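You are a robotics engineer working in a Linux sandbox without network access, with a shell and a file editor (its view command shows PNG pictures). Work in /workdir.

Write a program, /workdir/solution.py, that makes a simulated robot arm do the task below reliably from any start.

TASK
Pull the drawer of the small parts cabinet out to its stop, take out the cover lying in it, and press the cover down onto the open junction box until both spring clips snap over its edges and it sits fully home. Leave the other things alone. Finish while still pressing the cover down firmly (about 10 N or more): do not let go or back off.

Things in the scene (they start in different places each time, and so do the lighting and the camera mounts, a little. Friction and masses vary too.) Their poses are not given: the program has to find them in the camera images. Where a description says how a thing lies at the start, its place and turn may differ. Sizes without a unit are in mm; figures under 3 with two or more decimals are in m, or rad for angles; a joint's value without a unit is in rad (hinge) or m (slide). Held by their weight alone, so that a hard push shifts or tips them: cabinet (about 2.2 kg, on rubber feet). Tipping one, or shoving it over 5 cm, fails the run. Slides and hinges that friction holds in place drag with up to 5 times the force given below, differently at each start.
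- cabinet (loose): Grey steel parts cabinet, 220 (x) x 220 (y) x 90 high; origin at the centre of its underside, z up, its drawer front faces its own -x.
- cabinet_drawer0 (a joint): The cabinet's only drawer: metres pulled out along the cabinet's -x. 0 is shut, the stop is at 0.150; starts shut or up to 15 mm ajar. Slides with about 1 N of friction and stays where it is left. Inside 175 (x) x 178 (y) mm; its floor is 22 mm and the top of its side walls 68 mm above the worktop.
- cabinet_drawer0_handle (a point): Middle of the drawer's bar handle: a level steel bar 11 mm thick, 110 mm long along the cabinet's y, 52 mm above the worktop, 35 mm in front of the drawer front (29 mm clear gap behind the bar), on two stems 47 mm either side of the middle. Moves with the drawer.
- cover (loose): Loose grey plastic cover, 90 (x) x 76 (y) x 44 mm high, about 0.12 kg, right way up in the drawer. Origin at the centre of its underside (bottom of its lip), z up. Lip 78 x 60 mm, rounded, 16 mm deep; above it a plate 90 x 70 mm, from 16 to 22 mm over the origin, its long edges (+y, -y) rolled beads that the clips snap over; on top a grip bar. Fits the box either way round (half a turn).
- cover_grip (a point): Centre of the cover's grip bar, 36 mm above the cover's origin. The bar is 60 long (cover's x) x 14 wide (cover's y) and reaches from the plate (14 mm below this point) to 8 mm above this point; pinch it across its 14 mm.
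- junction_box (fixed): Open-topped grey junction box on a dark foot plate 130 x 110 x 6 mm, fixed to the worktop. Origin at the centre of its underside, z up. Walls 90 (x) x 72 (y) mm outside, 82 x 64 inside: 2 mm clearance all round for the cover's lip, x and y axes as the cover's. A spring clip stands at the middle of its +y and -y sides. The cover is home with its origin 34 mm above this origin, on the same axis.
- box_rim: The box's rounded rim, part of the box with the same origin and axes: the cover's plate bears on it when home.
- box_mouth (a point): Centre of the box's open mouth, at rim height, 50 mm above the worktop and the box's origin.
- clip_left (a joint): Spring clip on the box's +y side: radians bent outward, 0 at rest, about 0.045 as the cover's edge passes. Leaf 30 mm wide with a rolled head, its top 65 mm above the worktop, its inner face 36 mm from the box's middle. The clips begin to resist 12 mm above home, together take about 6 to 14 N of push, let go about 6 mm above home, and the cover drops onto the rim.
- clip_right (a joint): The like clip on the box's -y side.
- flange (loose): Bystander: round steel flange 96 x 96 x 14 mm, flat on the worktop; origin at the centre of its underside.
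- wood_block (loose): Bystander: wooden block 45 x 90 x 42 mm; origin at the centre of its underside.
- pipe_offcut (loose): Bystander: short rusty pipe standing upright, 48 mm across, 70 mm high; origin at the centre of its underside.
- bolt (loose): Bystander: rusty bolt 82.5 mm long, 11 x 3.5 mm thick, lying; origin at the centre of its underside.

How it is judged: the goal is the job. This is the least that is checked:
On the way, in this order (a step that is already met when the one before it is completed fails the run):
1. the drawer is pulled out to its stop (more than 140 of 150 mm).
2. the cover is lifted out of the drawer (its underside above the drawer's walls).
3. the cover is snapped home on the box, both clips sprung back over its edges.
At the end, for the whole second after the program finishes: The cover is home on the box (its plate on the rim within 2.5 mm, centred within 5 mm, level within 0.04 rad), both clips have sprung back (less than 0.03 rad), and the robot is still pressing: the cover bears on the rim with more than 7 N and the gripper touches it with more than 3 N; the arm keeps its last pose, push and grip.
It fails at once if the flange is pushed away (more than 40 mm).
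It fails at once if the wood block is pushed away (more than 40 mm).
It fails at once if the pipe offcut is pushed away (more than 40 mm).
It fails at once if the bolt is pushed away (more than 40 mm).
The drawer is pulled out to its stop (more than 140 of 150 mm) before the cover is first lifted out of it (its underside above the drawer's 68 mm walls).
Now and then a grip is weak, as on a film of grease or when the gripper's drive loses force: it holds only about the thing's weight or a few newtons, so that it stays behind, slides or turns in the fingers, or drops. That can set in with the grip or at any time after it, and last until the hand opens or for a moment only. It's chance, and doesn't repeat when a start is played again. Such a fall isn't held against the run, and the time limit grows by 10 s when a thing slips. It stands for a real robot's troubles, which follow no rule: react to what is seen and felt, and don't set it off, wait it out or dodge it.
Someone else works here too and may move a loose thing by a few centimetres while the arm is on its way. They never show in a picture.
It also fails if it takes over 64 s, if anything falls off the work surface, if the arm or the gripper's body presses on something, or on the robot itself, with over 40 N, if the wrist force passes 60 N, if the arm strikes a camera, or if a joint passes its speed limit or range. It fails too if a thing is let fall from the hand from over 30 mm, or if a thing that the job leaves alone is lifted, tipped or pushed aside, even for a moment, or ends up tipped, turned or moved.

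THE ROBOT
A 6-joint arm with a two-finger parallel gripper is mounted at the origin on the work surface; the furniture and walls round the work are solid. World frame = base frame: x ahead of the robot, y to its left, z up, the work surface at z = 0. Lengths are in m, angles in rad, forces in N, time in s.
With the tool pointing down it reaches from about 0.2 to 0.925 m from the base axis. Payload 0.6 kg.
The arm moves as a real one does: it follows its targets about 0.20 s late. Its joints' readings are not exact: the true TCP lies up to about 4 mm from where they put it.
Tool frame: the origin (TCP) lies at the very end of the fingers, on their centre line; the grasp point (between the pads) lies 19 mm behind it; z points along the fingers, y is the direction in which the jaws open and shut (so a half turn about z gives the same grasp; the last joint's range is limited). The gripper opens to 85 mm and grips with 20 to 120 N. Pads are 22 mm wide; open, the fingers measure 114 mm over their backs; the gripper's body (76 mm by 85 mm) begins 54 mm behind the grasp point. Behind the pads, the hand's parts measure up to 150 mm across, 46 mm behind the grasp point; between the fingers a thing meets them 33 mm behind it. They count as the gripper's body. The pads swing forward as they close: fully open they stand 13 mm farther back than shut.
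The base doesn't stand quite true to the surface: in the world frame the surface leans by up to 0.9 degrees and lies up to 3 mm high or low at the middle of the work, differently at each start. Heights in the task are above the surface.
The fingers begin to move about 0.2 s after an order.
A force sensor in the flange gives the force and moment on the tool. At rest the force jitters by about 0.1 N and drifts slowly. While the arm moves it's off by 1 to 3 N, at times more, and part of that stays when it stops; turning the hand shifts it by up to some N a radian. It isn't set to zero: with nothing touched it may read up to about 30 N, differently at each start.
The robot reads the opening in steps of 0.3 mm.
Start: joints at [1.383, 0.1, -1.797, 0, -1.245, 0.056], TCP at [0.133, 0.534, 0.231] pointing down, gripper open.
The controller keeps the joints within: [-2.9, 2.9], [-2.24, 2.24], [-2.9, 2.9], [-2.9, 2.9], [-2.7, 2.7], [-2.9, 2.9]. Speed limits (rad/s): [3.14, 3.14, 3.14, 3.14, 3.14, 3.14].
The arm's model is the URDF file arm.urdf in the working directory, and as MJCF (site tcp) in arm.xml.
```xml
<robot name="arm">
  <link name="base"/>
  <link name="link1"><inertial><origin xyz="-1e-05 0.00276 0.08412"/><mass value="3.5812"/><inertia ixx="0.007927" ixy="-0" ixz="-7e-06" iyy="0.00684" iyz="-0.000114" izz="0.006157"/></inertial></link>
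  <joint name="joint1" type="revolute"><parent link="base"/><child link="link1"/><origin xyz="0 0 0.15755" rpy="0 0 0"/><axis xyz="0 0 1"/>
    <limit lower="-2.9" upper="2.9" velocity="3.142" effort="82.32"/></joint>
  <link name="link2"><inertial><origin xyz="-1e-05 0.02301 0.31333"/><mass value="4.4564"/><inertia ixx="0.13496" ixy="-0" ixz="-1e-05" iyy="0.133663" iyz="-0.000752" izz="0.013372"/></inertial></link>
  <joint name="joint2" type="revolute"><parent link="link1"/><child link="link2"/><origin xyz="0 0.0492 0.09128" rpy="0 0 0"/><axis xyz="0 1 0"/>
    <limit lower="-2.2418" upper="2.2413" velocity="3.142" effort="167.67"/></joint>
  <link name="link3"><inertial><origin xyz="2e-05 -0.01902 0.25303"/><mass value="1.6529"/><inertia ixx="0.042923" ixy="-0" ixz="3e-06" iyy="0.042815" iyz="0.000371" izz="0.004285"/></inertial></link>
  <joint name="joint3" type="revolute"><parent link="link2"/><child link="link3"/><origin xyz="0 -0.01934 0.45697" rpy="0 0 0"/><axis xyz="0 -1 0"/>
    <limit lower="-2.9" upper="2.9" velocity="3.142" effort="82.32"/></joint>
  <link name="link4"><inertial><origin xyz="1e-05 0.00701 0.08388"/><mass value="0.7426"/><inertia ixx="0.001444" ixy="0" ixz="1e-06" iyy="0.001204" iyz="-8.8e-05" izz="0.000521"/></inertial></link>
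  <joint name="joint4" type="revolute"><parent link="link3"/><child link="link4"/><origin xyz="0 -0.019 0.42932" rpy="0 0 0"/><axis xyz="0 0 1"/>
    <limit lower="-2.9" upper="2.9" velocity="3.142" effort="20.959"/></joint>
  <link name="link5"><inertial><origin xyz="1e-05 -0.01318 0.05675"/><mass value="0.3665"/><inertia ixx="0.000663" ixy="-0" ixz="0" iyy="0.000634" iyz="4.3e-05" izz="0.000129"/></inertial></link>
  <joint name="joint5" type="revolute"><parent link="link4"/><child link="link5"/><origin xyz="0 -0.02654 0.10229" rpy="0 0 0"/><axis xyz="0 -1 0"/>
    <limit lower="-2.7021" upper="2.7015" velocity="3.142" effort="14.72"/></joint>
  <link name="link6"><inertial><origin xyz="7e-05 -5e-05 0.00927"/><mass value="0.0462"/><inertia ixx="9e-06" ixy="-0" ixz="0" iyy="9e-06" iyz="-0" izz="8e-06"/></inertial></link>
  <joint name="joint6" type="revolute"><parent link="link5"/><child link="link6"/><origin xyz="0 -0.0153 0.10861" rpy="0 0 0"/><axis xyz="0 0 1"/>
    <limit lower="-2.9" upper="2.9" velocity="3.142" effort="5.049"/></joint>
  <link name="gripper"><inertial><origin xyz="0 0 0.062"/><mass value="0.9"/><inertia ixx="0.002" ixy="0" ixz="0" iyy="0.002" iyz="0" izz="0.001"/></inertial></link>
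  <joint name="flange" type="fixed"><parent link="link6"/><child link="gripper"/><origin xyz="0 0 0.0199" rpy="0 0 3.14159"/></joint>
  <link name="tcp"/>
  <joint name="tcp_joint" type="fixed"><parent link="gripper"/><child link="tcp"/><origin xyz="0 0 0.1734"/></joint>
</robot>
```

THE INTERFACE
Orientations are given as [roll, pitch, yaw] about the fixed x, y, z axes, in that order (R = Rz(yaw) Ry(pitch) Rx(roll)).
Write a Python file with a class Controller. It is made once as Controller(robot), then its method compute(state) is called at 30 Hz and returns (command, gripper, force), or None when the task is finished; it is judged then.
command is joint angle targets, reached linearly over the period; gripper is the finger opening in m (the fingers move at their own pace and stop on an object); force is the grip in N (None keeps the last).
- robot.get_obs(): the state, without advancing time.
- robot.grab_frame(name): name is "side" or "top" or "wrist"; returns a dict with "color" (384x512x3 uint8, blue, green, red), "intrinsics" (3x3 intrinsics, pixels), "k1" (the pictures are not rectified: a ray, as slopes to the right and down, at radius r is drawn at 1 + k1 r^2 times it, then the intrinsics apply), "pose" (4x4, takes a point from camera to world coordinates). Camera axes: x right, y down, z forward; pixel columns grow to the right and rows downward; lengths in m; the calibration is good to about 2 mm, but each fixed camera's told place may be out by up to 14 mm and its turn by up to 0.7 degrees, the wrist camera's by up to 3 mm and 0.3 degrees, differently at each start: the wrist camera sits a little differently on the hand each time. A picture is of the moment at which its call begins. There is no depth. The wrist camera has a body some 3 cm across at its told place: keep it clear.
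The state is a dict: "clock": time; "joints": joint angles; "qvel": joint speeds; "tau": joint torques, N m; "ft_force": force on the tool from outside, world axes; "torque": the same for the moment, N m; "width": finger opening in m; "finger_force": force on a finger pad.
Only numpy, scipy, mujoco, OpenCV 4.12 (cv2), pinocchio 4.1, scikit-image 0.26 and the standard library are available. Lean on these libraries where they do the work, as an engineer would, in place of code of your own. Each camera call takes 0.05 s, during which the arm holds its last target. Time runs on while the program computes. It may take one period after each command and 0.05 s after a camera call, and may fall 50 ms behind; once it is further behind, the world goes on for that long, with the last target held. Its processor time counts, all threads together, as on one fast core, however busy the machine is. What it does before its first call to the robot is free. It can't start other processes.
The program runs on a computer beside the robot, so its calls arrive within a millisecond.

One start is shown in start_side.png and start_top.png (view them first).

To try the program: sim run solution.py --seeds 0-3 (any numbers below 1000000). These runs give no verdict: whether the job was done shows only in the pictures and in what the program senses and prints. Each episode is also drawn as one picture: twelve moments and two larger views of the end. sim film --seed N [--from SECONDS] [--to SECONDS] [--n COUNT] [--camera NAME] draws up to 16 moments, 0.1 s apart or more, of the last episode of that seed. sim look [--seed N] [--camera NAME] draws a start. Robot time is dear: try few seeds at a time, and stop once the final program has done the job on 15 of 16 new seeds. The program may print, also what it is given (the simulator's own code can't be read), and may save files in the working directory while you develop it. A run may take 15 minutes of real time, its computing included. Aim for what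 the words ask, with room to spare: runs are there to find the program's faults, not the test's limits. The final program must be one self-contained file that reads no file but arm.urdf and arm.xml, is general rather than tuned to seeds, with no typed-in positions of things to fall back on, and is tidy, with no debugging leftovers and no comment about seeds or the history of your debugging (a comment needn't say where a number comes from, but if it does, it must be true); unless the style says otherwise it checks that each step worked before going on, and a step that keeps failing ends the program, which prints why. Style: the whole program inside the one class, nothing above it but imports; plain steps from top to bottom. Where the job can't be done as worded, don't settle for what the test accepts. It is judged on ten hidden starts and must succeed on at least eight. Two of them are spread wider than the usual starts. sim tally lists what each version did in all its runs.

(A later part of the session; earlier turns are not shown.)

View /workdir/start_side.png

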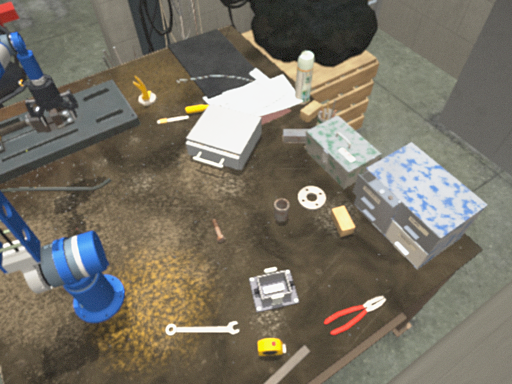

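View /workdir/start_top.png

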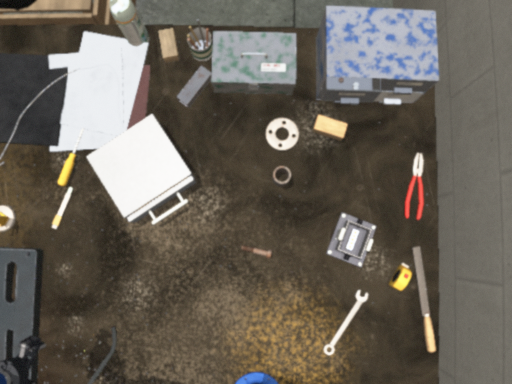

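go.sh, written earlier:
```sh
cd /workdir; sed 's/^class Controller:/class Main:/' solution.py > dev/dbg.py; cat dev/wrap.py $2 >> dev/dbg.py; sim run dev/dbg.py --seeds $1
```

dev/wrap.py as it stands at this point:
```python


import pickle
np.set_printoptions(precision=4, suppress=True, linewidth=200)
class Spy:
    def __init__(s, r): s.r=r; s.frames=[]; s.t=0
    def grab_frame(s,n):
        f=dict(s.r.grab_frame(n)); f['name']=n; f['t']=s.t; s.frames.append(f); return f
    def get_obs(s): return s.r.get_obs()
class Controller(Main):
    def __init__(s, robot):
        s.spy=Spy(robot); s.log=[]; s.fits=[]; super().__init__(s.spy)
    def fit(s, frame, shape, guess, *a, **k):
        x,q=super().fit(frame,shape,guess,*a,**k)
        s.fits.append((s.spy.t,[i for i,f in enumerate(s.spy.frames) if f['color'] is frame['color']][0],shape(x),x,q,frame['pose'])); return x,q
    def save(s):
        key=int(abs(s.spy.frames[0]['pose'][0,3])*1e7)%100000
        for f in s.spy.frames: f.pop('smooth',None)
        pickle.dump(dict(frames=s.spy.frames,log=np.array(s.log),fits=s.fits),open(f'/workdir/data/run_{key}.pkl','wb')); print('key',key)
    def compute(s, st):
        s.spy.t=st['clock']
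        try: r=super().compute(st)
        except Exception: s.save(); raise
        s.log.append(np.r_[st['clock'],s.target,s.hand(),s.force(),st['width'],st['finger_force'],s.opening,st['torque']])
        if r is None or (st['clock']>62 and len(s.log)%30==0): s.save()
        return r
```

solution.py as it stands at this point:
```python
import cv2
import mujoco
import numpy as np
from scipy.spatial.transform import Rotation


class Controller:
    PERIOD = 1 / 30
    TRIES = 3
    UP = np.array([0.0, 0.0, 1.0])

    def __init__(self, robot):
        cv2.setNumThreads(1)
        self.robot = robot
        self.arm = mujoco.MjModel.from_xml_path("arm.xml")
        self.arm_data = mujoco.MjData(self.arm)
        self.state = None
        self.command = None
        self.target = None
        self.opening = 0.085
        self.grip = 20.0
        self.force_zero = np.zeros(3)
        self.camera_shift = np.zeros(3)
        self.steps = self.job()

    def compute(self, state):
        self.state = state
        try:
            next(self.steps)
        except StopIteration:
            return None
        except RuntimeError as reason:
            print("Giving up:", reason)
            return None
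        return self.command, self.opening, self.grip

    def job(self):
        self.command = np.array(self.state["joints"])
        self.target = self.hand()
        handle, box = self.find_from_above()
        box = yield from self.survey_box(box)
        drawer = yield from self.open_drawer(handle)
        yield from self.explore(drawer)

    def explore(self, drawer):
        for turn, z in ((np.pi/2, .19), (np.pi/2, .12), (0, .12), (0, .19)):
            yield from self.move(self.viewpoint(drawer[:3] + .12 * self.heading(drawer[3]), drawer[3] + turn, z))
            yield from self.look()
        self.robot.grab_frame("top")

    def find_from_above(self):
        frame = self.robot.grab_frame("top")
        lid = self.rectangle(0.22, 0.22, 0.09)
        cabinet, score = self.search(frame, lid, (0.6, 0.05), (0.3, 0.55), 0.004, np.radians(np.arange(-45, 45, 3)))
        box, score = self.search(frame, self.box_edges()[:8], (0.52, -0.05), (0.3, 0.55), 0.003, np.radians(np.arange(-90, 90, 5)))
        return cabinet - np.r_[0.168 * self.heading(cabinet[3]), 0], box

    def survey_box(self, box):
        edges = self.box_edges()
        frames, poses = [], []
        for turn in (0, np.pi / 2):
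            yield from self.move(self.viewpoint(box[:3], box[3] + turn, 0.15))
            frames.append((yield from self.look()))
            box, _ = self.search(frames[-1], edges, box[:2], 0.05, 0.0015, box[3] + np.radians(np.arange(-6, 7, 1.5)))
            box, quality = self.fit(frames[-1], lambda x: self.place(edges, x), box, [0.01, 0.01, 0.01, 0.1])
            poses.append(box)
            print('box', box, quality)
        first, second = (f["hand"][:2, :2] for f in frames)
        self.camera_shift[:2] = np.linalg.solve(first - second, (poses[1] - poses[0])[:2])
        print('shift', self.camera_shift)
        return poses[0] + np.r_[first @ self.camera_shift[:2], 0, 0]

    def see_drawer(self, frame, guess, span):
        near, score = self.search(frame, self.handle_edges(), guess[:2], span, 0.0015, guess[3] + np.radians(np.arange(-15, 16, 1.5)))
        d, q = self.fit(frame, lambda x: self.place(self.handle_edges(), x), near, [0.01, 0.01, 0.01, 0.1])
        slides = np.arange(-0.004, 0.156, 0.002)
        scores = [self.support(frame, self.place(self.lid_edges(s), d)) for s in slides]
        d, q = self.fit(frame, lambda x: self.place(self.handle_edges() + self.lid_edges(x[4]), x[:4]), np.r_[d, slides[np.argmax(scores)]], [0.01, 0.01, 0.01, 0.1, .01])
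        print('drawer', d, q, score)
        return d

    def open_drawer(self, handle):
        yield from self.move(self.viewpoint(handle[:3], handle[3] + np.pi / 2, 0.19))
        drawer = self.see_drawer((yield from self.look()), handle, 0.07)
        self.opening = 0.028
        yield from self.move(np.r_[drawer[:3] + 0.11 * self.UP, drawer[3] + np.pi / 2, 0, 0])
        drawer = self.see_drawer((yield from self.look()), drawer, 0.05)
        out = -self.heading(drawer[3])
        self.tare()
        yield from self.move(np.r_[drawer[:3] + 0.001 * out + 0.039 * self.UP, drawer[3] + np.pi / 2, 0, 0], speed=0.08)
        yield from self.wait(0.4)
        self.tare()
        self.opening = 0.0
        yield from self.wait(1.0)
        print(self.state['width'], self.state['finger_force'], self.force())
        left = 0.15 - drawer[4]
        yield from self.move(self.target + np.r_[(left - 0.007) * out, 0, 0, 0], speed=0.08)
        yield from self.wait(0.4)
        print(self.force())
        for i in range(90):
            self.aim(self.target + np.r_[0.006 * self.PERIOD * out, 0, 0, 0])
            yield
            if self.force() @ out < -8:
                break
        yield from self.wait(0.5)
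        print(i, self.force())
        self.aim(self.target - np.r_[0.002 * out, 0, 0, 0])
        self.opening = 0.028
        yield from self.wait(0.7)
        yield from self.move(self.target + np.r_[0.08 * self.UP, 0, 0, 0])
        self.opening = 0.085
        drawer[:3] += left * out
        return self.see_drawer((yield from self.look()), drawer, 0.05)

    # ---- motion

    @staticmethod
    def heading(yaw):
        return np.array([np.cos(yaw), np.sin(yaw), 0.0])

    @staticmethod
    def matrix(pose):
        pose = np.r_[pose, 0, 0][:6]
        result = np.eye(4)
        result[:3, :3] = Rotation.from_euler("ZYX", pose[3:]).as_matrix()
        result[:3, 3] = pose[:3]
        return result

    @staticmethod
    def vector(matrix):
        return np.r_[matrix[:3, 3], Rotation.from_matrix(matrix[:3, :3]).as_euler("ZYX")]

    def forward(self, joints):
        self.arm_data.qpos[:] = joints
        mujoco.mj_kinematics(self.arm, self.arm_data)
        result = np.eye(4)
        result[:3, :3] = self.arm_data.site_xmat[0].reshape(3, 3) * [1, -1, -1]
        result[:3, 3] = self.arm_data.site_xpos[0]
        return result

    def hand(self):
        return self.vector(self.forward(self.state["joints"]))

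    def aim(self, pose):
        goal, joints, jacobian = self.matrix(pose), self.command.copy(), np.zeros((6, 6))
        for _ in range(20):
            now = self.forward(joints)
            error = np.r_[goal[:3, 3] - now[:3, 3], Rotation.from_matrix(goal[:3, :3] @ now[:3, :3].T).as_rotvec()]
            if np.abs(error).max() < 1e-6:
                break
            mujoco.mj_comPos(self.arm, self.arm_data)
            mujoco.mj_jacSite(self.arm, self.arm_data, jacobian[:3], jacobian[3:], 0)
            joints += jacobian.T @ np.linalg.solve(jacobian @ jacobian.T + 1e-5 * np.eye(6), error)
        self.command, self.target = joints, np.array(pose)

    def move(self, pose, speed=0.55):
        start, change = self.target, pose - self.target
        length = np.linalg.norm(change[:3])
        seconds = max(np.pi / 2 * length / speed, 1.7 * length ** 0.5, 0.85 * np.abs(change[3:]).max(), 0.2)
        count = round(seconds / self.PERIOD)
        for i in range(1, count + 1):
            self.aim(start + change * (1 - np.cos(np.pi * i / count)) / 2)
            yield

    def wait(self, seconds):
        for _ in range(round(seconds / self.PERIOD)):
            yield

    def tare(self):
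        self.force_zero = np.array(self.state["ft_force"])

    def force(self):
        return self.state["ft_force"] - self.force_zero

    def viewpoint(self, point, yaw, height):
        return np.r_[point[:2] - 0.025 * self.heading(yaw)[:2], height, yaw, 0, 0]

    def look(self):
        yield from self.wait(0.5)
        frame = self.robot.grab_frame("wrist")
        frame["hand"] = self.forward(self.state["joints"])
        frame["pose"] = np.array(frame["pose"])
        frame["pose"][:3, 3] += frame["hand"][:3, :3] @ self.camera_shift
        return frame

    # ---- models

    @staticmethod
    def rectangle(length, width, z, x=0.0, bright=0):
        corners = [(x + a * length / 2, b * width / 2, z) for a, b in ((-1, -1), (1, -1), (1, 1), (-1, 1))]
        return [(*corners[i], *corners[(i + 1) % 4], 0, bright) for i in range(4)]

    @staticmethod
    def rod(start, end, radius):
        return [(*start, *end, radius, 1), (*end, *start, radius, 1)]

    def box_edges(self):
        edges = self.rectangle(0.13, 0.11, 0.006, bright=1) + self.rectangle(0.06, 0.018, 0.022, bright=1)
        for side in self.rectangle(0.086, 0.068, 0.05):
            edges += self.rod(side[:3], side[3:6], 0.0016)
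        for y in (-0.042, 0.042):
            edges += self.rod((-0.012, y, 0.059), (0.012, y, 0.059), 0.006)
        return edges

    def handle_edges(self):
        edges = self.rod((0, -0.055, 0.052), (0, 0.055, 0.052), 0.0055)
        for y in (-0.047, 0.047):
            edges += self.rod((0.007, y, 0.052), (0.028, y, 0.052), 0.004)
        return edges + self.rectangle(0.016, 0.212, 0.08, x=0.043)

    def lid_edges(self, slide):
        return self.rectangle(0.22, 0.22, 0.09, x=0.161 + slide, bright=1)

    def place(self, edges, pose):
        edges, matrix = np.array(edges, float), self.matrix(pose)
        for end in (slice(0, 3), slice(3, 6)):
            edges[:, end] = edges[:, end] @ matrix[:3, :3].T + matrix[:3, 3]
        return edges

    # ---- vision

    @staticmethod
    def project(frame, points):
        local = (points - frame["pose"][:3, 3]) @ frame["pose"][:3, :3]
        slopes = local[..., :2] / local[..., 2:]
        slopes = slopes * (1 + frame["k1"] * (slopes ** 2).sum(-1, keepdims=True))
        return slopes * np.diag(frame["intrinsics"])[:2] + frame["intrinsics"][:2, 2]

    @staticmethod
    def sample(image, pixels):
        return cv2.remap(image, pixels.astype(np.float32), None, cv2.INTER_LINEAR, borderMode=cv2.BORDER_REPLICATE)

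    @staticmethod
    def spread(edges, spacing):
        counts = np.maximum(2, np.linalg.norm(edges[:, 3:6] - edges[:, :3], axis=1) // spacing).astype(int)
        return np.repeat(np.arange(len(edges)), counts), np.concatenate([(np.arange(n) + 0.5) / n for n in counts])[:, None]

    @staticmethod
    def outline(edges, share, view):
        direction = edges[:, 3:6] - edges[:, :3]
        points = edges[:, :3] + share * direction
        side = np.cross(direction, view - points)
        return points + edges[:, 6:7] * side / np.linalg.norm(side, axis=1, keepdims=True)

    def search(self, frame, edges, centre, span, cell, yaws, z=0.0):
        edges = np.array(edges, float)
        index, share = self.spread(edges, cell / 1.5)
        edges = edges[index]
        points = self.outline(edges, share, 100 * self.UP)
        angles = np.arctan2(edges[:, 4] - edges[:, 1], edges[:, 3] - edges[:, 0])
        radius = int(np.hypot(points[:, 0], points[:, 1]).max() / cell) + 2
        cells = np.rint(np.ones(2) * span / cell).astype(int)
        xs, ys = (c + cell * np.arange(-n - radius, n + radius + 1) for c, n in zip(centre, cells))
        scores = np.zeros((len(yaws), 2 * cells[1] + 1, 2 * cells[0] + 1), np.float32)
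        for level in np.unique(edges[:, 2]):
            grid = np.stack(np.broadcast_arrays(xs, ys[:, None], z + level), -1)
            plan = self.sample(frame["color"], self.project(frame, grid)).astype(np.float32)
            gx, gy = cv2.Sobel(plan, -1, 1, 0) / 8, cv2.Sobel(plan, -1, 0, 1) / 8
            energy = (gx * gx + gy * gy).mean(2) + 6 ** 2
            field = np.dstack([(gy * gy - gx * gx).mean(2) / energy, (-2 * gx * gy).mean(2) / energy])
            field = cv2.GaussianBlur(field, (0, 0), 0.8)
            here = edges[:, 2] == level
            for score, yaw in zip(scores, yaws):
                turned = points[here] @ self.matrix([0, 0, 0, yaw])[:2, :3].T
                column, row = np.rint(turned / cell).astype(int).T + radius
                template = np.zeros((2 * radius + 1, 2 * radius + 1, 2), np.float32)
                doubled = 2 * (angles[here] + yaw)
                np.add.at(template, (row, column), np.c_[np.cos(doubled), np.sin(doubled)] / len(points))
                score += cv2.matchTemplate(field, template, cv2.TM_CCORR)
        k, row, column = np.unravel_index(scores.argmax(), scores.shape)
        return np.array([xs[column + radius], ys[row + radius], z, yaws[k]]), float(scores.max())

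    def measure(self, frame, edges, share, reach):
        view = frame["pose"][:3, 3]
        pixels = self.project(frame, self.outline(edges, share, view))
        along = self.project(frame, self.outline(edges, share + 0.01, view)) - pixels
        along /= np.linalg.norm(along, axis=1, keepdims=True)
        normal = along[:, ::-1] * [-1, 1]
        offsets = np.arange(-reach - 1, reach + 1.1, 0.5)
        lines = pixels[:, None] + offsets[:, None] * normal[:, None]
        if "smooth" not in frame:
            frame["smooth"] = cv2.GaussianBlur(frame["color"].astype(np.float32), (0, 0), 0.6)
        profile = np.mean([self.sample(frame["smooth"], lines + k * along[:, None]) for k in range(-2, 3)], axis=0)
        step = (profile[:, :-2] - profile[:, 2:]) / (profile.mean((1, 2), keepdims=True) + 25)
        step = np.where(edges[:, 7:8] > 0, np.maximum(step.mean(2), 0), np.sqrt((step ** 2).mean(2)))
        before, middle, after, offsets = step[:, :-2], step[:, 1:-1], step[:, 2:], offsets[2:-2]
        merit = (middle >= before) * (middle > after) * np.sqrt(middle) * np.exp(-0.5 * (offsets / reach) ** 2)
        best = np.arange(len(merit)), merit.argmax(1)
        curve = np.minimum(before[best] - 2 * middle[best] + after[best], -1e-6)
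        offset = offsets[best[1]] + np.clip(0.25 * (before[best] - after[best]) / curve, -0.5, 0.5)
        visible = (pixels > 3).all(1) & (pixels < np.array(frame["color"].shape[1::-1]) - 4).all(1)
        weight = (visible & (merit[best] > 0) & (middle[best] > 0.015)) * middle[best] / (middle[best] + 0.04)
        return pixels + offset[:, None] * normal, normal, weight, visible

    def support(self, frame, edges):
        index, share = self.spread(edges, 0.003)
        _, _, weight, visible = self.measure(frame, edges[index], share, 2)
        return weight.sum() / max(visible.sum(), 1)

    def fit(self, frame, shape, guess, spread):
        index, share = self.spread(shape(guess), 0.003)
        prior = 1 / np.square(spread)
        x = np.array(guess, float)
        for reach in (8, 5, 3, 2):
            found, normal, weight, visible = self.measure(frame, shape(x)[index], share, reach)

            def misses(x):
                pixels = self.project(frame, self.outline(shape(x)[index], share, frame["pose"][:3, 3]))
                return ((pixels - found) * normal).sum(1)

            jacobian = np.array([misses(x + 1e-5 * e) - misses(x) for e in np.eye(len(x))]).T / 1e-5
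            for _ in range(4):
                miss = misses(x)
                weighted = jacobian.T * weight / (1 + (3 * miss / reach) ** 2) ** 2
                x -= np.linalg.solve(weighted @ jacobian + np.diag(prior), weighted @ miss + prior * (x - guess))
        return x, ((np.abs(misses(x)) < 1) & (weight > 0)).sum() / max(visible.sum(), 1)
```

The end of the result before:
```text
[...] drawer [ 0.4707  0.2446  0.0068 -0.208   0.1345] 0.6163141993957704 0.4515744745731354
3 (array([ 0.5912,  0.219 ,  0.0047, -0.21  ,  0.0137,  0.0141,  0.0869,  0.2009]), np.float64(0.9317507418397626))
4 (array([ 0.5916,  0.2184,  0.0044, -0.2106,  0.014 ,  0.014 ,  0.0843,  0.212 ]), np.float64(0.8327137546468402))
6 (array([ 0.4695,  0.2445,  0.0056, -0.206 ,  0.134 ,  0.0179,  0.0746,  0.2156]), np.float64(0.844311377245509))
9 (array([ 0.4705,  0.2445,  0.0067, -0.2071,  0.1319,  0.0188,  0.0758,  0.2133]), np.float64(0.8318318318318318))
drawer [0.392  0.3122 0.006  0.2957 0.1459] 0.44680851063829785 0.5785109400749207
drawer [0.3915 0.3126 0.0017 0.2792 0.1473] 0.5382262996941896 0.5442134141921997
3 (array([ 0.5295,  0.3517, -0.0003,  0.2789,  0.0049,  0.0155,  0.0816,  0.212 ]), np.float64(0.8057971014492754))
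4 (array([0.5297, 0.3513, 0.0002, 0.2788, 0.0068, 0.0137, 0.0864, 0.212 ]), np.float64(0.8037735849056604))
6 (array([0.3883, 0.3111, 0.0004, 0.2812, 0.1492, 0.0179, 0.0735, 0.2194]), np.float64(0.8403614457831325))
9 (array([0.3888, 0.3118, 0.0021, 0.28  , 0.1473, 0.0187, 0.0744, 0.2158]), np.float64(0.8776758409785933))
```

```bash
cd /workdir; cat > dev/t4.py <<'E'
import pickle,sys,numpy as np,cv2
sys.path.insert(0,'.');from solution import Controller as C
np.set_printoptions(precision=4,suppress=True,linewidth=200)
c=C(None);ims=[]
def cov(L=.09,bw=.014,bl=.06,bz=.041):
    E=[(.045,-.033,.022,.045,.033,.022,0,0),(-.045,.033,.022,-.045,-.033,.022,0,0),(-.042,-.035,.019,.042,-.035,.019,.003,0),(.042,.035,.019,-.042,.035,.019,.003,0)]
    return E+c.rectangle(bl,bw,bz)
for k in (24086,88649):
    d=pickle.load(open(f'data/run_{k}.pkl','rb'));g=d['fits'][-1][3];p=g[:3]+.12*c.heading(g[3])
    for i in (6,7,8,9):
        f=d['frames'][i];x,s=c.search(f,cov()[:4],p[:2],.06,.002,np.radians(np.arange(-90,90,4)),z=.025)
        print(k,i,round(s,2),c.fit(f,lambda x:c.place(cov()[:4],x),x,[.01,.01,.01,.1]),c.fit(f,lambda x:c.place(cov(),x),np.r_[x,0,0],[.01,.01,.01,.1,.1,.1]))
    ims+= [cv2.resize(d['frames'][7]['color'][60:260,140:400],None,fx=4,fy=4,interpolation=cv2.INTER_CUBIC),cv2.resize(d['frames'][8]['color'][55:255,70:330],None,fx=4,fy=4,interpolation=cv2.INTER_CUBIC)]
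cv2.imwrite('pics/s.png',np.vstack([np.hstack(ims[:2]),np.hstack(ims[2:])]))
# drawer front, several views
for k,sh in((24086,(.0035,.0002)),(88649,(.0031,.0028))):
    V=pickle.load(open(f'data/ex1_{k}.pkl','rb'))['views'];g=pickle.load(open(f'data/run_{k}.pkl','rb'))['fits'][3][3]
    def shape(x):
        op,fz,fw,th=x[4:]
        return c.place(c.handle_edges()[:6]+c.rectangle(th,fw,fz,x=.035+th/2)+c.lid_edges(op),x[:4])
    for v in V[:3]:
        n,_=c.search(v,c.handle_edges()[:6],g[:2],.02,.001,[g[3]],z=g[2])
        print(c.fit(v,shape,np.r_[n,g[4],.085,.212,.016],[.01,.01,.01,.1,.01,.01,.01,.0001]))
E
python3 dev/t4.py
```

View /workdir/pics/s.png

```text
24086 6 0.72 (array([ 0.6038,  0.221 ,  0.0282, -0.191 ]), np.float64(0.99)) (array([ 0.6039,  0.2215,  0.0289, -0.1912,  0.0003,  0.0288]), np.float64(0.9657534246575342))
24086 7 0.7 (array([ 0.6042,  0.2208,  0.0281, -0.191 ]), np.float64(0.97)) (array([ 0.6042,  0.2213,  0.0285, -0.1908,  0.0125,  0.0251]), np.float64(0.9246575342465754))
24086 8 0.64 (array([ 0.6039,  0.2204,  0.0285, -0.1894]), np.float64(0.87)) (array([ 0.6037,  0.2205,  0.0282, -0.187 ,  0.0136,  0.0041]), np.float64(0.8561643835616438))
24086 9 0.7 (array([ 0.6039,  0.2209,  0.0289, -0.19  ]), np.float64(0.93)) (array([ 0.6037,  0.221 ,  0.0286, -0.1878,  0.0113,  0.0017]), np.float64(0.8561643835616438))
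88649 6 0.72 (array([0.4997, 0.3574, 0.0248, 0.3022]), np.float64(0.99)) (array([ 0.4997,  0.3576,  0.025 ,  0.302 , -0.0008,  0.0097]), np.float64(0.8979591836734694))
88649 7 0.68 (array([0.5   , 0.3573, 0.0246, 0.3013]), np.float64(1.0)) (array([0.4999, 0.3574, 0.0247, 0.2998, 0.0052, 0.0111]), np.float64(0.9455782312925171))
88649 8 0.69 (array([0.5003, 0.3568, 0.0253, 0.2982]), np.float64(1.0)) (array([ 0.5001,  0.3566,  0.0252,  0.3001,  0.0115, -0.0104]), np.float64(0.9387755102040817))
88649 9 0.75 (array([0.4999, 0.3572, 0.0252, 0.2984]), np.float64(1.0)) (array([ 0.5001,  0.3569,  0.0256,  0.2988, -0.0028, -0.0185]), np.float64(0.9591836734693877))
(array([ 0.59  ,  0.2155,  0.0048, -0.2088,  0.0118,  0.0683,  0.2228,  0.016 ]), np.float64(0.9491525423728814))
(array([ 0.5908,  0.2153,  0.0068, -0.2104,  0.0112,  0.0638,  0.212 ,  0.016 ]), np.float64(0.9134948096885813))
(array([ 0.588 ,  0.2197,  0.007 , -0.2063,  0.011 ,  0.0758,  0.2141,  0.0161]), np.float64(0.9024390243902439))
(array([0.5273, 0.3483, 0.0003, 0.2798, 0.0043, 0.0854, 0.2113, 0.016 ]), np.float64(0.9064935064935065))
(array([ 0.5278,  0.3476, -0.0002,  0.2789,  0.0046,  0.0833,  0.212 ,  0.0159]), np.float64(0.7421602787456446))
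(array([0.5252, 0.3536, 0.0013, 0.2811, 0.0045, 0.068 , 0.22  , 0.0159]), np.float64(0.9491525423728814))
```

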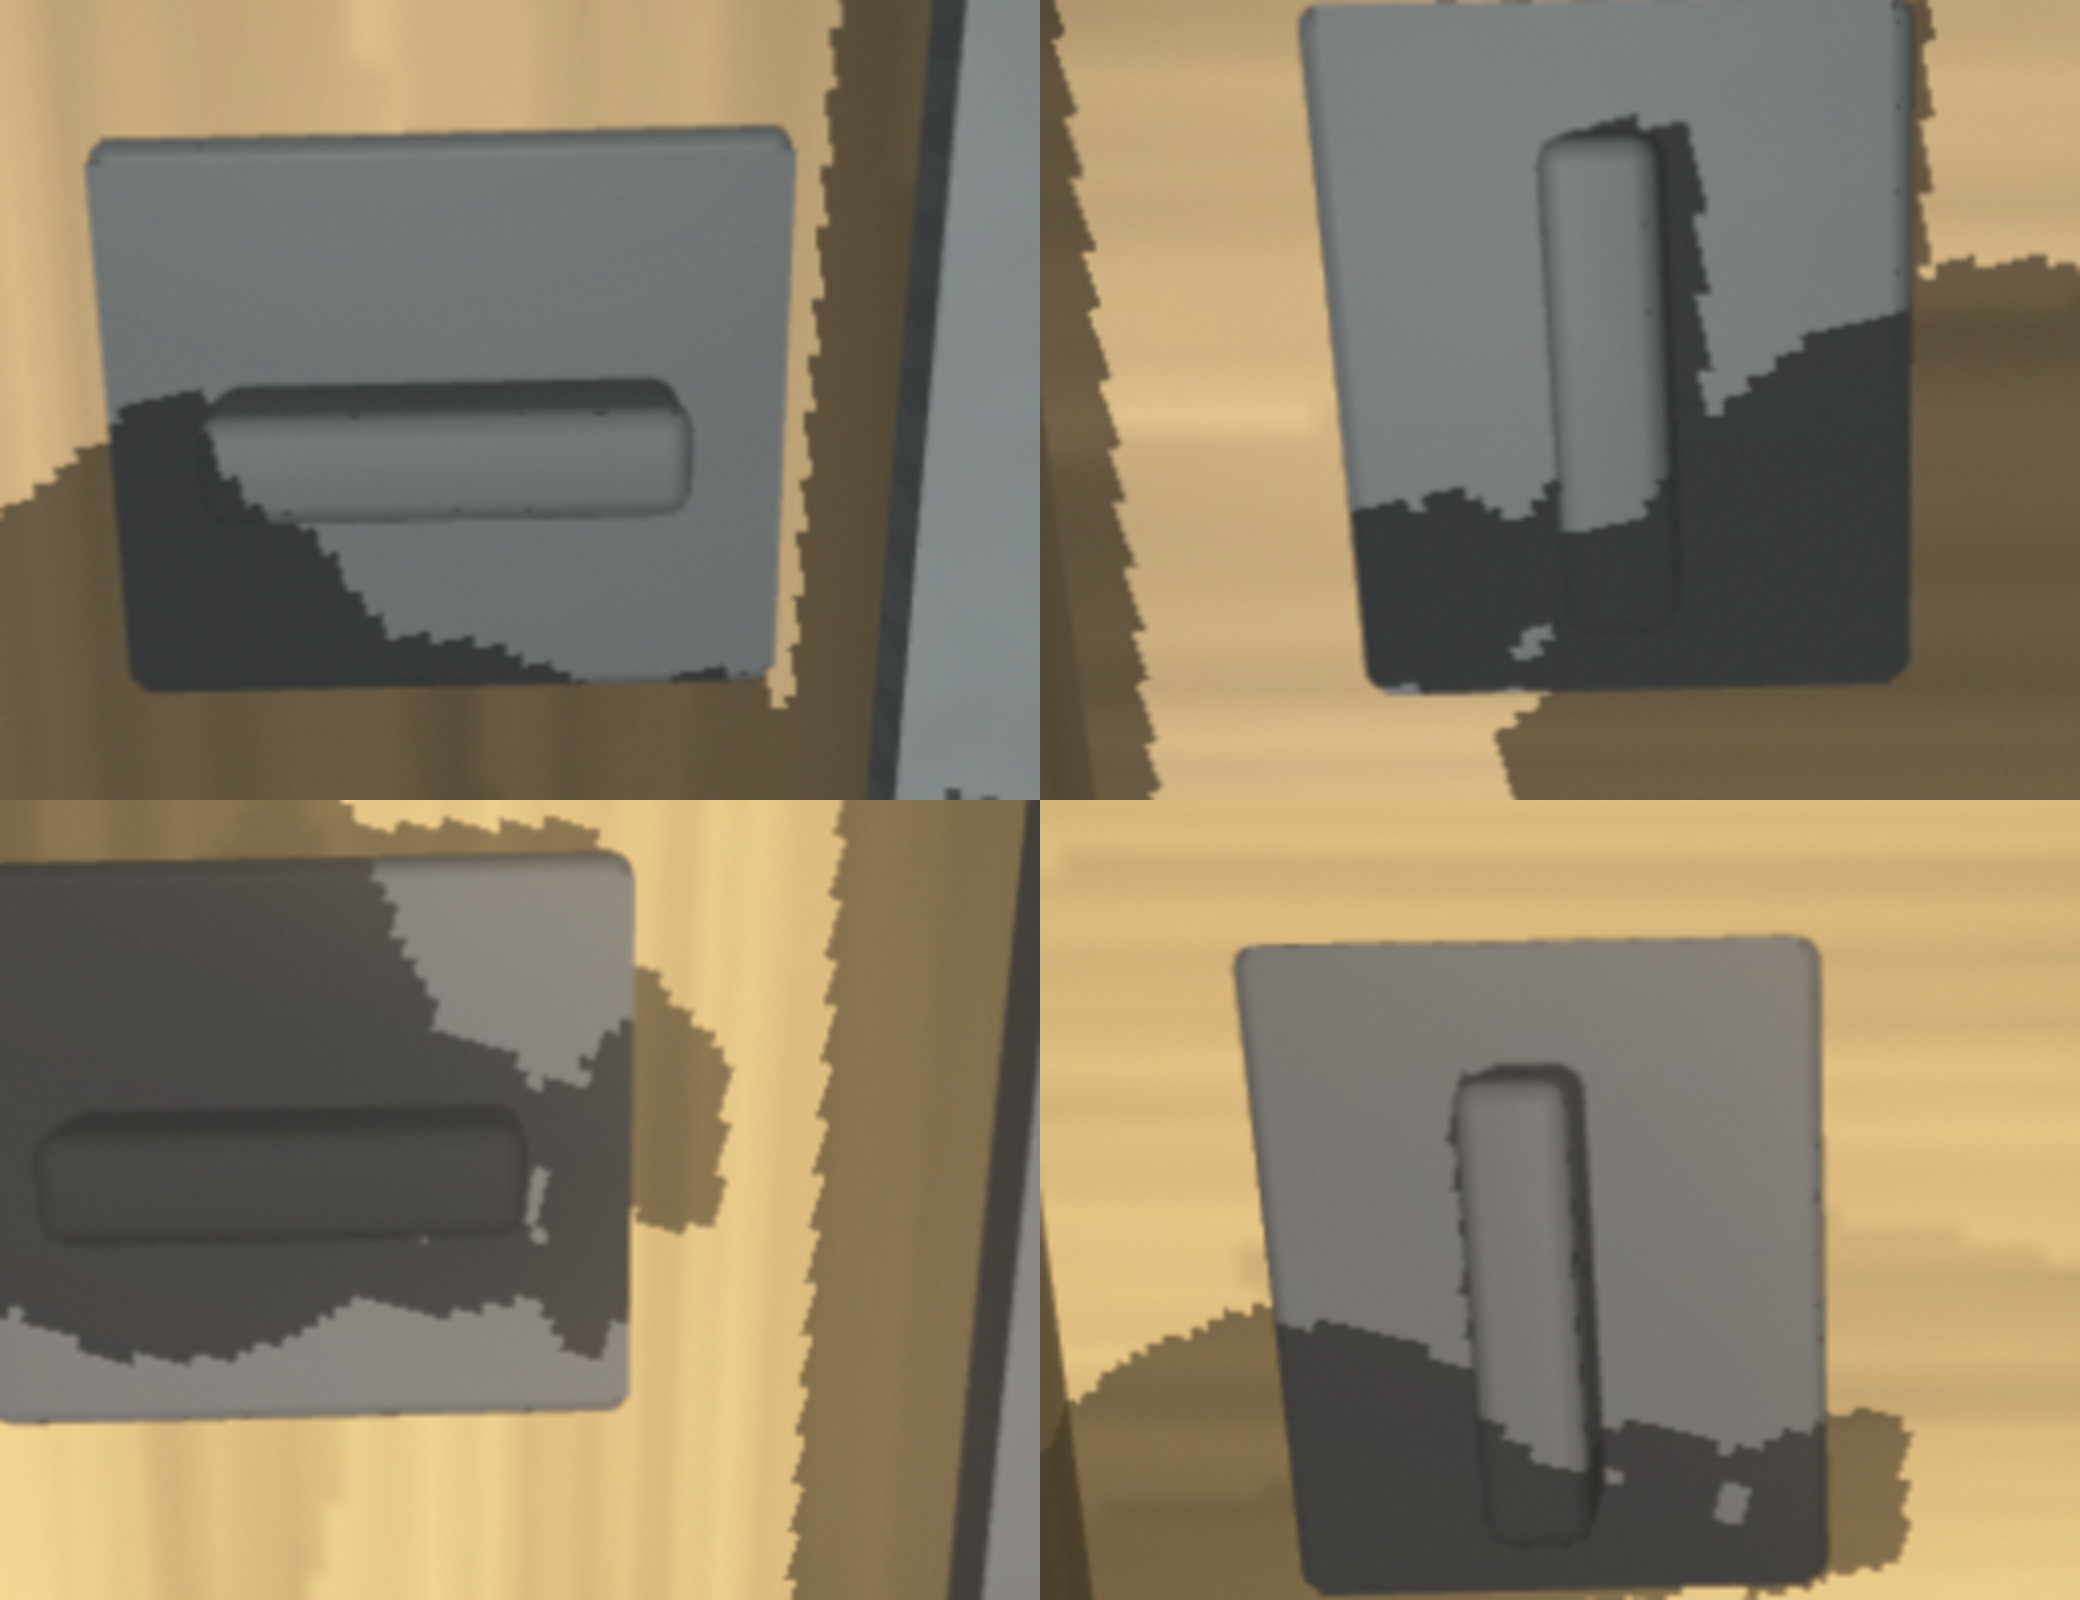

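```bash
cd /workdir; python3 - <<'E'
t=open('solution.py').read()
a=t.index("    def job(self):");b=t.index("    # ---- motion")
new='''    def job(self):
        self.command = np.array(self.state["joints"])
        self.target = self.hand()
        handle, box = self.find_from_above()
        box = yield from self.survey_box(box)
        drawer, frame = yield from self.open_drawer(handle)
        cover = self.see_cover(frame, drawer[:3] + 0.125 * self.heading(drawer[3]), 0.08, [drawer[2] + 0.022])
        for _ in range(6):
            if cover is None:
                cover = yield from self.find_cover(drawer, box)
            picked = yield from self.pick_cover(cover)
            cover = None
            if picked and (yield from self.carry_cover(drawer, box)) and (yield from self.press_cover(box)):
                print("The cover is home and still pressed down.")
                return
            yield from self.let_go()
        raise RuntimeError("the cover could not be picked up and fitted")

    def find_from_above(self):
        frame = self.robot.grab_frame("top")
        lid = self.rectangle(0.22, 0.22, 0.09)
        cabinet, score = self.search(frame, lid, (0.6, 0.05), (0.3, 0.55), 0.004, np.radians(np.arange(-45, 45, 3)))
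        box, score = self.search(frame, self.box_edges()[:8], (0.52, -0.05), (0.3, 0.55), 0.003, np.radians(np.arange(-90, 90, 5)))
        return cabinet - np.r_[0.168 * self.heading(cabinet[3]), 0], box

    def survey_box(self, box):
        edges = self.box_edges()
        frames, poses = [], []
        for turn in (0, np.pi / 2):
            yield from self.move(self.viewpoint(box[:3], box[3] + turn, 0.15))
            frames.append((yield from self.look()))
            box, _ = self.search(frames[-1], edges, box[:2], 0.05, 0.0015, box[3] + np.radians(np.arange(-6, 7, 1.5)))
            box, quality = self.fit(frames[-1], lambda x: self.place(edges, x), box, [0.01, 0.01, 0.01, 0.1])
            poses.append(box)
        first, second = (f["hand"][:2, :2] for f in frames)
        self.camera_shift[:2] = np.linalg.solve(first - second, (poses[1] - poses[0])[:2])
        print('shift', self.camera_shift)
        return poses[0] + np.r_[first @ self.camera_shift[:2], 0, 0]

    def see_drawer(self, frame, guess, span, height_error):
        handle = self.handle_edges()
        yaws = guess[3] + np.radians(np.arange(-18, 19, 1.5))
        pose, _ = self.search(frame, handle + self.rectangle(0.016, 0.214, 0.078, x=0.043), guess[:2], span, 0.0015, yaws, guess[2])
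        spread = [0.01, 0.01, height_error, 0.1]
        pose, quality = self.fit(frame, lambda x: self.place(handle, x), pose, spread)
        slides = np.arange(-0.002, 0.156, 0.002)
        slide = max(slides, key=lambda s: self.support(frame, self.place(self.lid_edges(s), pose)))
        drawer, _ = self.fit(frame, lambda x: self.place(handle + self.lid_edges(x[4]), x[:4]), np.r_[pose, slide], spread + [0.01])
        return drawer

    def open_drawer(self, handle):
        yield from self.move(self.viewpoint(handle[:3], handle[3] + np.pi / 2, 0.19))
        drawer = self.see_drawer((yield from self.look()), handle, 0.08, 0.003)
        for _ in range(self.TRIES):
            drawer, gripped = yield from self.grip_handle(drawer)
            if gripped:
                drawer[:3] += yield from self.pull_drawer(drawer)
            self.opening = self.HANDLE_OPENING
            yield from self.wait(0.4)
            yield from self.move(self.target + np.r_[0.07 * self.matrix(self.target)[:3, 2], 0, 0, 0])
            self.opening = 0.085
            yield from self.move(self.viewpoint(drawer[:3] + 0.09 * self.heading(drawer[3]), drawer[3] + np.pi / 2, 0.2))
            frame = yield from self.look()
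            drawer = self.see_drawer(frame, drawer, 0.05, 0.0003)
            if drawer[4] > 0.145:
                return drawer, frame
            print(f"The drawer is only {1000 * drawer[4]:.0f} mm out.")
        raise RuntimeError("the drawer would not come out to its stop")

    def handle_grasp(self, drawer, standoff):
        turn = [drawer[3] + np.pi / 2, 0, -0.2]
        axis = self.matrix(np.r_[0, 0, 0, turn])[:3, 2]
        return np.r_[drawer[:3] + 0.052 * self.UP - 0.001 * self.heading(drawer[3]) + (standoff - 0.012) * axis, turn]

    def grip_handle(self, drawer):
        self.opening = self.HANDLE_OPENING
        for _ in range(self.TRIES):
            yield from self.move(self.handle_grasp(drawer, 0.07))
            before, drawer = drawer, self.see_drawer((yield from self.look()), drawer, 0.06, 0.0003)
            if np.linalg.norm((drawer - before)[:2]) < 0.004:
                break
        self.tare()
        if not (yield from self.move(self.handle_grasp(drawer, 0), 0.09, self.bumped)):
            return drawer, False
        yield from self.wait(0.2)
        self.opening, self.grip = 0.0, 20.0
        yield from self.wait(0.5)
        return drawer, 0.007 < self.state["width"] < 0.015

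    def pull_drawer(self, drawer):
        out, start = -self.heading(drawer[3]), self.hand()[:3]
        travel, speed, drag = 0.15 - drawer[4], 0.0, [0.0]
        for _ in range(round(8 / self.PERIOD)):
            left = travel - (self.target[:3] - start) @ out
            force = self.force()
            pull = -force @ out
            if left > 0.015:
                drag.append(pull)
            stopped = pull > 11 or (left < 0.008 and pull > np.median(drag[-20:]) + 3.5)
            if stopped or left < -0.012 or self.state["width"] < 0.005:
                break
            speed = min(speed + 0.2 * self.PERIOD, 0.09, max(0.012, 3 * (left - 0.002)))
            self.drift(speed * out + self.give_way(force + pull * out))
            yield
        print('pull', left, pull, np.median(drag[-20:]))
        self.aim(np.r_[self.hand()[:3], self.target[3:]])
        return self.hand()[:3] - start

    def see_cover(self, frame, centre, span, levels):
        edges = self.cover_edges()
        yaws = np.arctan2(centre[1], centre[0]) + np.radians(np.arange(-90, 90, 4))
        guesses = [self.search(frame, edges[:4], centre[:2], span, 0.002, yaws, z)[0] for z in levels]
        fits = [self.fit(frame, lambda x: self.place(edges, x), np.r_[g, 0, 0], [0.01, 0.01, 0.01, 0.1, 0.02, 0.02]) for g in guesses]
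        cover, quality = max(fits, key=lambda f: f[1])
        return cover if quality > 0.6 else None

    def find_cover(self, drawer, box):
        spot = self.last_held
        yield from self.move(self.viewpoint(spot, self.target[3], 0.22))
        frame = yield from self.look()
        cover = self.see_cover(frame, spot, 0.12, box[2] + np.array([0, 0.022, 0.045, 0.09]))
        if cover is None:
            raise RuntimeError("the cover is not to be seen lying right way up")
        return cover

    def cover_grasp(self, cover, standoff):
        turn = cover[3:] * [1, 1, 1] if np.hypot(*cover[4:]) > 0.08 else [cover[3], 0, 0]
        return np.r_[(self.matrix(cover) @ [0, 0, 0.022 + standoff, 1])[:3], turn]

    def pick_cover(self, cover):
        self.last_held = cover[:3]
        self.opening = 0.085
        yield from self.move(self.viewpoint(cover[:3], cover[3], max(0.125, cover[2] + 0.08)))
        cover = self.see_cover((yield from self.look()), cover[:3], 0.06, [cover[2]])
        if cover is None:
            return False
        self.opening = 0.034
        yield from self.move(self.cover_grasp(cover, 0.045))
        self.tare()
        if not (yield from self.move(self.cover_grasp(cover, 0.005), 0.08, self.bumped)):
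            return False
        yield from self.wait(0.2)
        self.tare()
        axis = self.matrix(self.target)[:3, 2]
        for _ in range(round(1.6 / self.PERIOD)):
            if self.force() @ axis > 1.5:
                break
            self.drift(-0.008 * axis)
            yield
        print('touch', self.hand()[2] - cover[2], self.force())
        self.aim(np.r_[self.target[:2], self.hand()[2] + 0.001, self.target[3:]])
        self.opening, self.grip = 0.0, 60.0
        yield from self.wait(0.6)
        print('grip', self.state['width'], self.state['finger_force'], self.force())
        return self.holding()

    def holding(self):
        return 0.011 < self.state["width"] < 0.017

    def see_held_cover(self, frame):
        edges, hand = self.held_edges(), frame["hand"]
        shape = lambda x: self.place(edges, self.vector(hand @ self.matrix(x)))
        guesses = [np.array([x, 0, z, 0, 0, 0]) for x in (-0.005, 0, 0.005) for z in (-0.022, -0.030)]
        guess = max(guesses, key=lambda x: self.support(frame, shape(x)))
        held, quality = self.fit(frame, shape, guess, [0.005, 0.003, 0.005, 0.02, 0.02, 0.003])
        return held

    def carry_cover(self, drawer, box):
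        def dropped():
            if self.holding():
                self.last_held = self.hand()[:3]
            return not self.holding()

        self.see_held_cover((yield from self.look(0)))
        height = max(drawer[2], box[2]) + 0.13
        route = [np.r_[self.target[:2], height, self.target[3], 0, 0],
                 np.r_[box[:2], height, box[3], 0, 0],
                 np.r_[box[:2], box[2] + 0.095, box[3], 0, 0]]
        for pose in route:
            if not (yield from self.move(pose, 0.35, dropped)):
                print("The cover has slipped out of the fingers.")
                return False
        return True

    def press_cover(self, box):
        for _ in range(self.TRIES):
            held = self.see_held_cover((yield from self.look()))
            if not self.holding():
                return False
            held[4:] *= np.abs(held[4:]) > 0.05
            def hand_for(height):
                return self.vector(self.matrix(box + [0, 0, height, 0]) @ np.linalg.inv(self.matrix(held)))
            yield from self.move(hand_for(0.068))
            self.tare()
            yield from self.move(hand_for(0.054), 0.05, self.bumped)
            steady = 0
            for _ in range(round(6 / self.PERIOD)):
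                force = self.force()
                speed = np.clip(0.0007 * (self.PRESS - force[2]), -0.01, 0.015)
                self.drift(self.give_way(force * [1, 1, 0]) - speed * self.UP)
                yield
                steady = steady + 1 if abs(force[2] - self.PRESS) < 3 else 0
                if steady > 15:
                    break
            above = self.hand()[2] - hand_for(0.034)[2]
            print('above', above, self.force(), (self.hand() - hand_for(0.034))[:2])
            self.see_held_cover((yield from self.look(0)))
            if above < 0.0035 and self.force()[2] > 12:
                return True
            yield from self.move(hand_for(0.073))
        return False

    def let_go(self):
        self.opening = 0.034
        yield from self.wait(0.4)
        yield from self.move(np.r_[self.target[:2], max(self.target[2], 0.14), self.target[3:]])
        self.opening = 0.085

'''
t=t[:a]+new+t[b:]
t=t.replace("    TRIES = 3\n","    TRIES = 3\n    HANDLE_OPENING = 0.028\n    PRESS = 22.0\n")
t=t.replace("def move(self, pose, speed=0.55):","def move(self, pose, speed=0.55, trouble=lambda: False):")
t=t.replace("""/ count)) / 2)
            yield
""","""/ count)) / 2)
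            yield
            if trouble():
                self.aim(self.hand())
                return False
        return True

    def drift(self, velocity):
        self.aim(self.target + np.r_[velocity * self.PERIOD, 0, 0, 0])

    @staticmethod
    def give_way(force):
        return 0.0006 * (force - np.clip(force, -1.5, 1.5))

    def bumped(self):
        return np.linalg.norm(self.force()) > 6
""")
t=t.replace("""    def look(self):
        yield from self.wait(0.5)""","""    def look(self, settle=0.45):
        yield from self.wait(settle)""")
t=t.replace("return edges + self.rectangle(0.016, 0.212, 0.08, x=0.043)","return edges")
t=t.replace("    def place(self","""    def cover_edges(self):
        ends = [(s * 0.045, -s * 0.033, 0.022, s * 0.045, s * 0.033, 0.022, 0, 0) for s in (1, -1)]
        beads = [(s * 0.042, s * 0.035, 0.019, -s * 0.042, s * 0.035, 0.019, 0.003, 0) for s in (1, -1)]
        return ends + beads + self.rectangle(0.06, 0.014, 0.041)

    def held_edges(self):
        return self.cover_edges()[:1] + self.cover_edges()[2:4]

    def place(self""")
open('solution.py','w').write(t)
w=open('dev/wrap.py').read()
w=w.replace("s.fits.append(","print(f'  {s.spy.t:.1f} fit',x,round(q,2)); s.fits.append(")
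open('dev/wrap.py','w').write(w)
E
sh dev/go.sh 0-1
```

```text
seed 0: ran (27.52 s, 1.85 s of it while the program computed)
  peaks (forces smoothed over 0.04 s; joint_speed as a share of its limit): {'wrist_N': 23.25, 'joint_speed': 0.54}
  printed:
      3.4 fit [ 0.6459 -0.0235  0.0021  0.2952] 0.7
      5.4 fit [ 0.6502 -0.0262  0.0017  0.2943] 0.75
    shift [ 0.0036 -0.0002  0.    ]
      6.8 fit [ 0.5911  0.2188  0.0041 -0.2079] 0.98
      6.8 fit [ 0.5911  0.2189  0.0045 -0.21    0.0118] 0.92
      8.1 fit [ 0.592   0.2182  0.0045 -0.2105] 0.9
      8.1 fit [ 0.5919  0.2183  0.0046 -0.2141  0.012 ] 0.87
    pull -0.0021712196383348314 9.236580719205136 4.421703375293369
      14.9 fit [ 0.4554  0.2476  0.0046 -0.2052] 0.88
      14.9 fit [ 0.4554  0.2479  0.0045 -0.2095  0.1503] 0.94
      14.9 fit [ 0.5898  0.2245  0.0286 -0.1904  0.0073  0.0243] 0.99
      17.2 fit [ 0.5903  0.2232  0.0292 -0.1887  0.0192  0.0075] 0.72
    touch 0.0207510196557123 [0.2959 0.4712 2.1936]
    grip 0.012857 60.46034395694733 [-0.1216 -0.8947  5.6255]
      20.2 fit [-0.0007 -0.0008 -0.0227  0.0023  0.0005  0.0001] 0.84
      22.7 fit [-0.0007 -0.0008 -0.0228  0.002   0.003   0.0001] 0.79
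    above 0.001962218437745647 [-3.7843 -1.4279 21.8411] [ 0.0011 -0.0007]
      26.2 fit [-0.0008 -0.0001 -0.0253  0.0055 -0.0153 -0.0001] 0.65
    The cover is home and still pressed down.
    key 24086
seed 1: ran (27.82 s, 1.65 s of it while the program computed)
  peaks (forces smoothed over 0.04 s; joint_speed as a share of its limit): {'wrist_N': 24.0, 'joint_speed': 0.56}
  printed:
      3.1 fit [ 0.4746 -0.0734 -0.0001 -0.1281] 0.8
      5.0 fit [ 0.474  -0.0795  0.0002 -0.1283] 0.78
    shift [ 0.0031 -0.0028  0.    ]
      6.8 fit [ 0.5295  0.3517 -0.0004  0.2791] 0.91
      6.8 fit [ 0.5295  0.3517 -0.0005  0.2788  0.0044] 0.87
      8.1 fit [ 0.5303  0.3512 -0.0005  0.2804] 0.82
      8.1 fit [ 0.5303  0.3512 -0.0005  0.2777  0.0048] 0.81
    pull -0.0017482993694466487 8.899976671151794 4.429404418934407
      15.0 fit [0.3884 0.311  0.001  0.282 ] 0.9
      15.0 fit [0.3883 0.3112 0.0008 0.2815 0.1504] 0.95
      15.0 fit [0.499  0.3572 0.0244 0.3017 0.007  0.0054] 0.9
      17.1 fit [ 0.4997  0.3564  0.0251  0.3002  0.0029 -0.0157] 0.88
    touch 0.021131354992647018 [-0.9553 -0.9363  3.4552]
    grip 0.012857 61.97442791797357 [-0.4787 -1.0297  5.3882]
      20.2 fit [-0.0004 -0.0006 -0.0231  0.0021  0.0083  0.0001] 0.81
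      23.4 fit [-0.0004 -0.0005 -0.0233  0.0003  0.0102  0.0001] 0.76
    above 0.0023563491930225916 [-6.3482 -1.141  22.568 ] [ 0.0004 -0.0003]
      26.5 fit [-0.0007 -0.0001 -0.0244 -0.0003  0.0096  0.0001] 0.74
    The cover is home and still pressed down.
    key 88649
seed 0 drawn, picture: /workdir/pics/film_22_0.png
seed 1 drawn, picture: /workdir/pics/film_22_1.png
2 run
```

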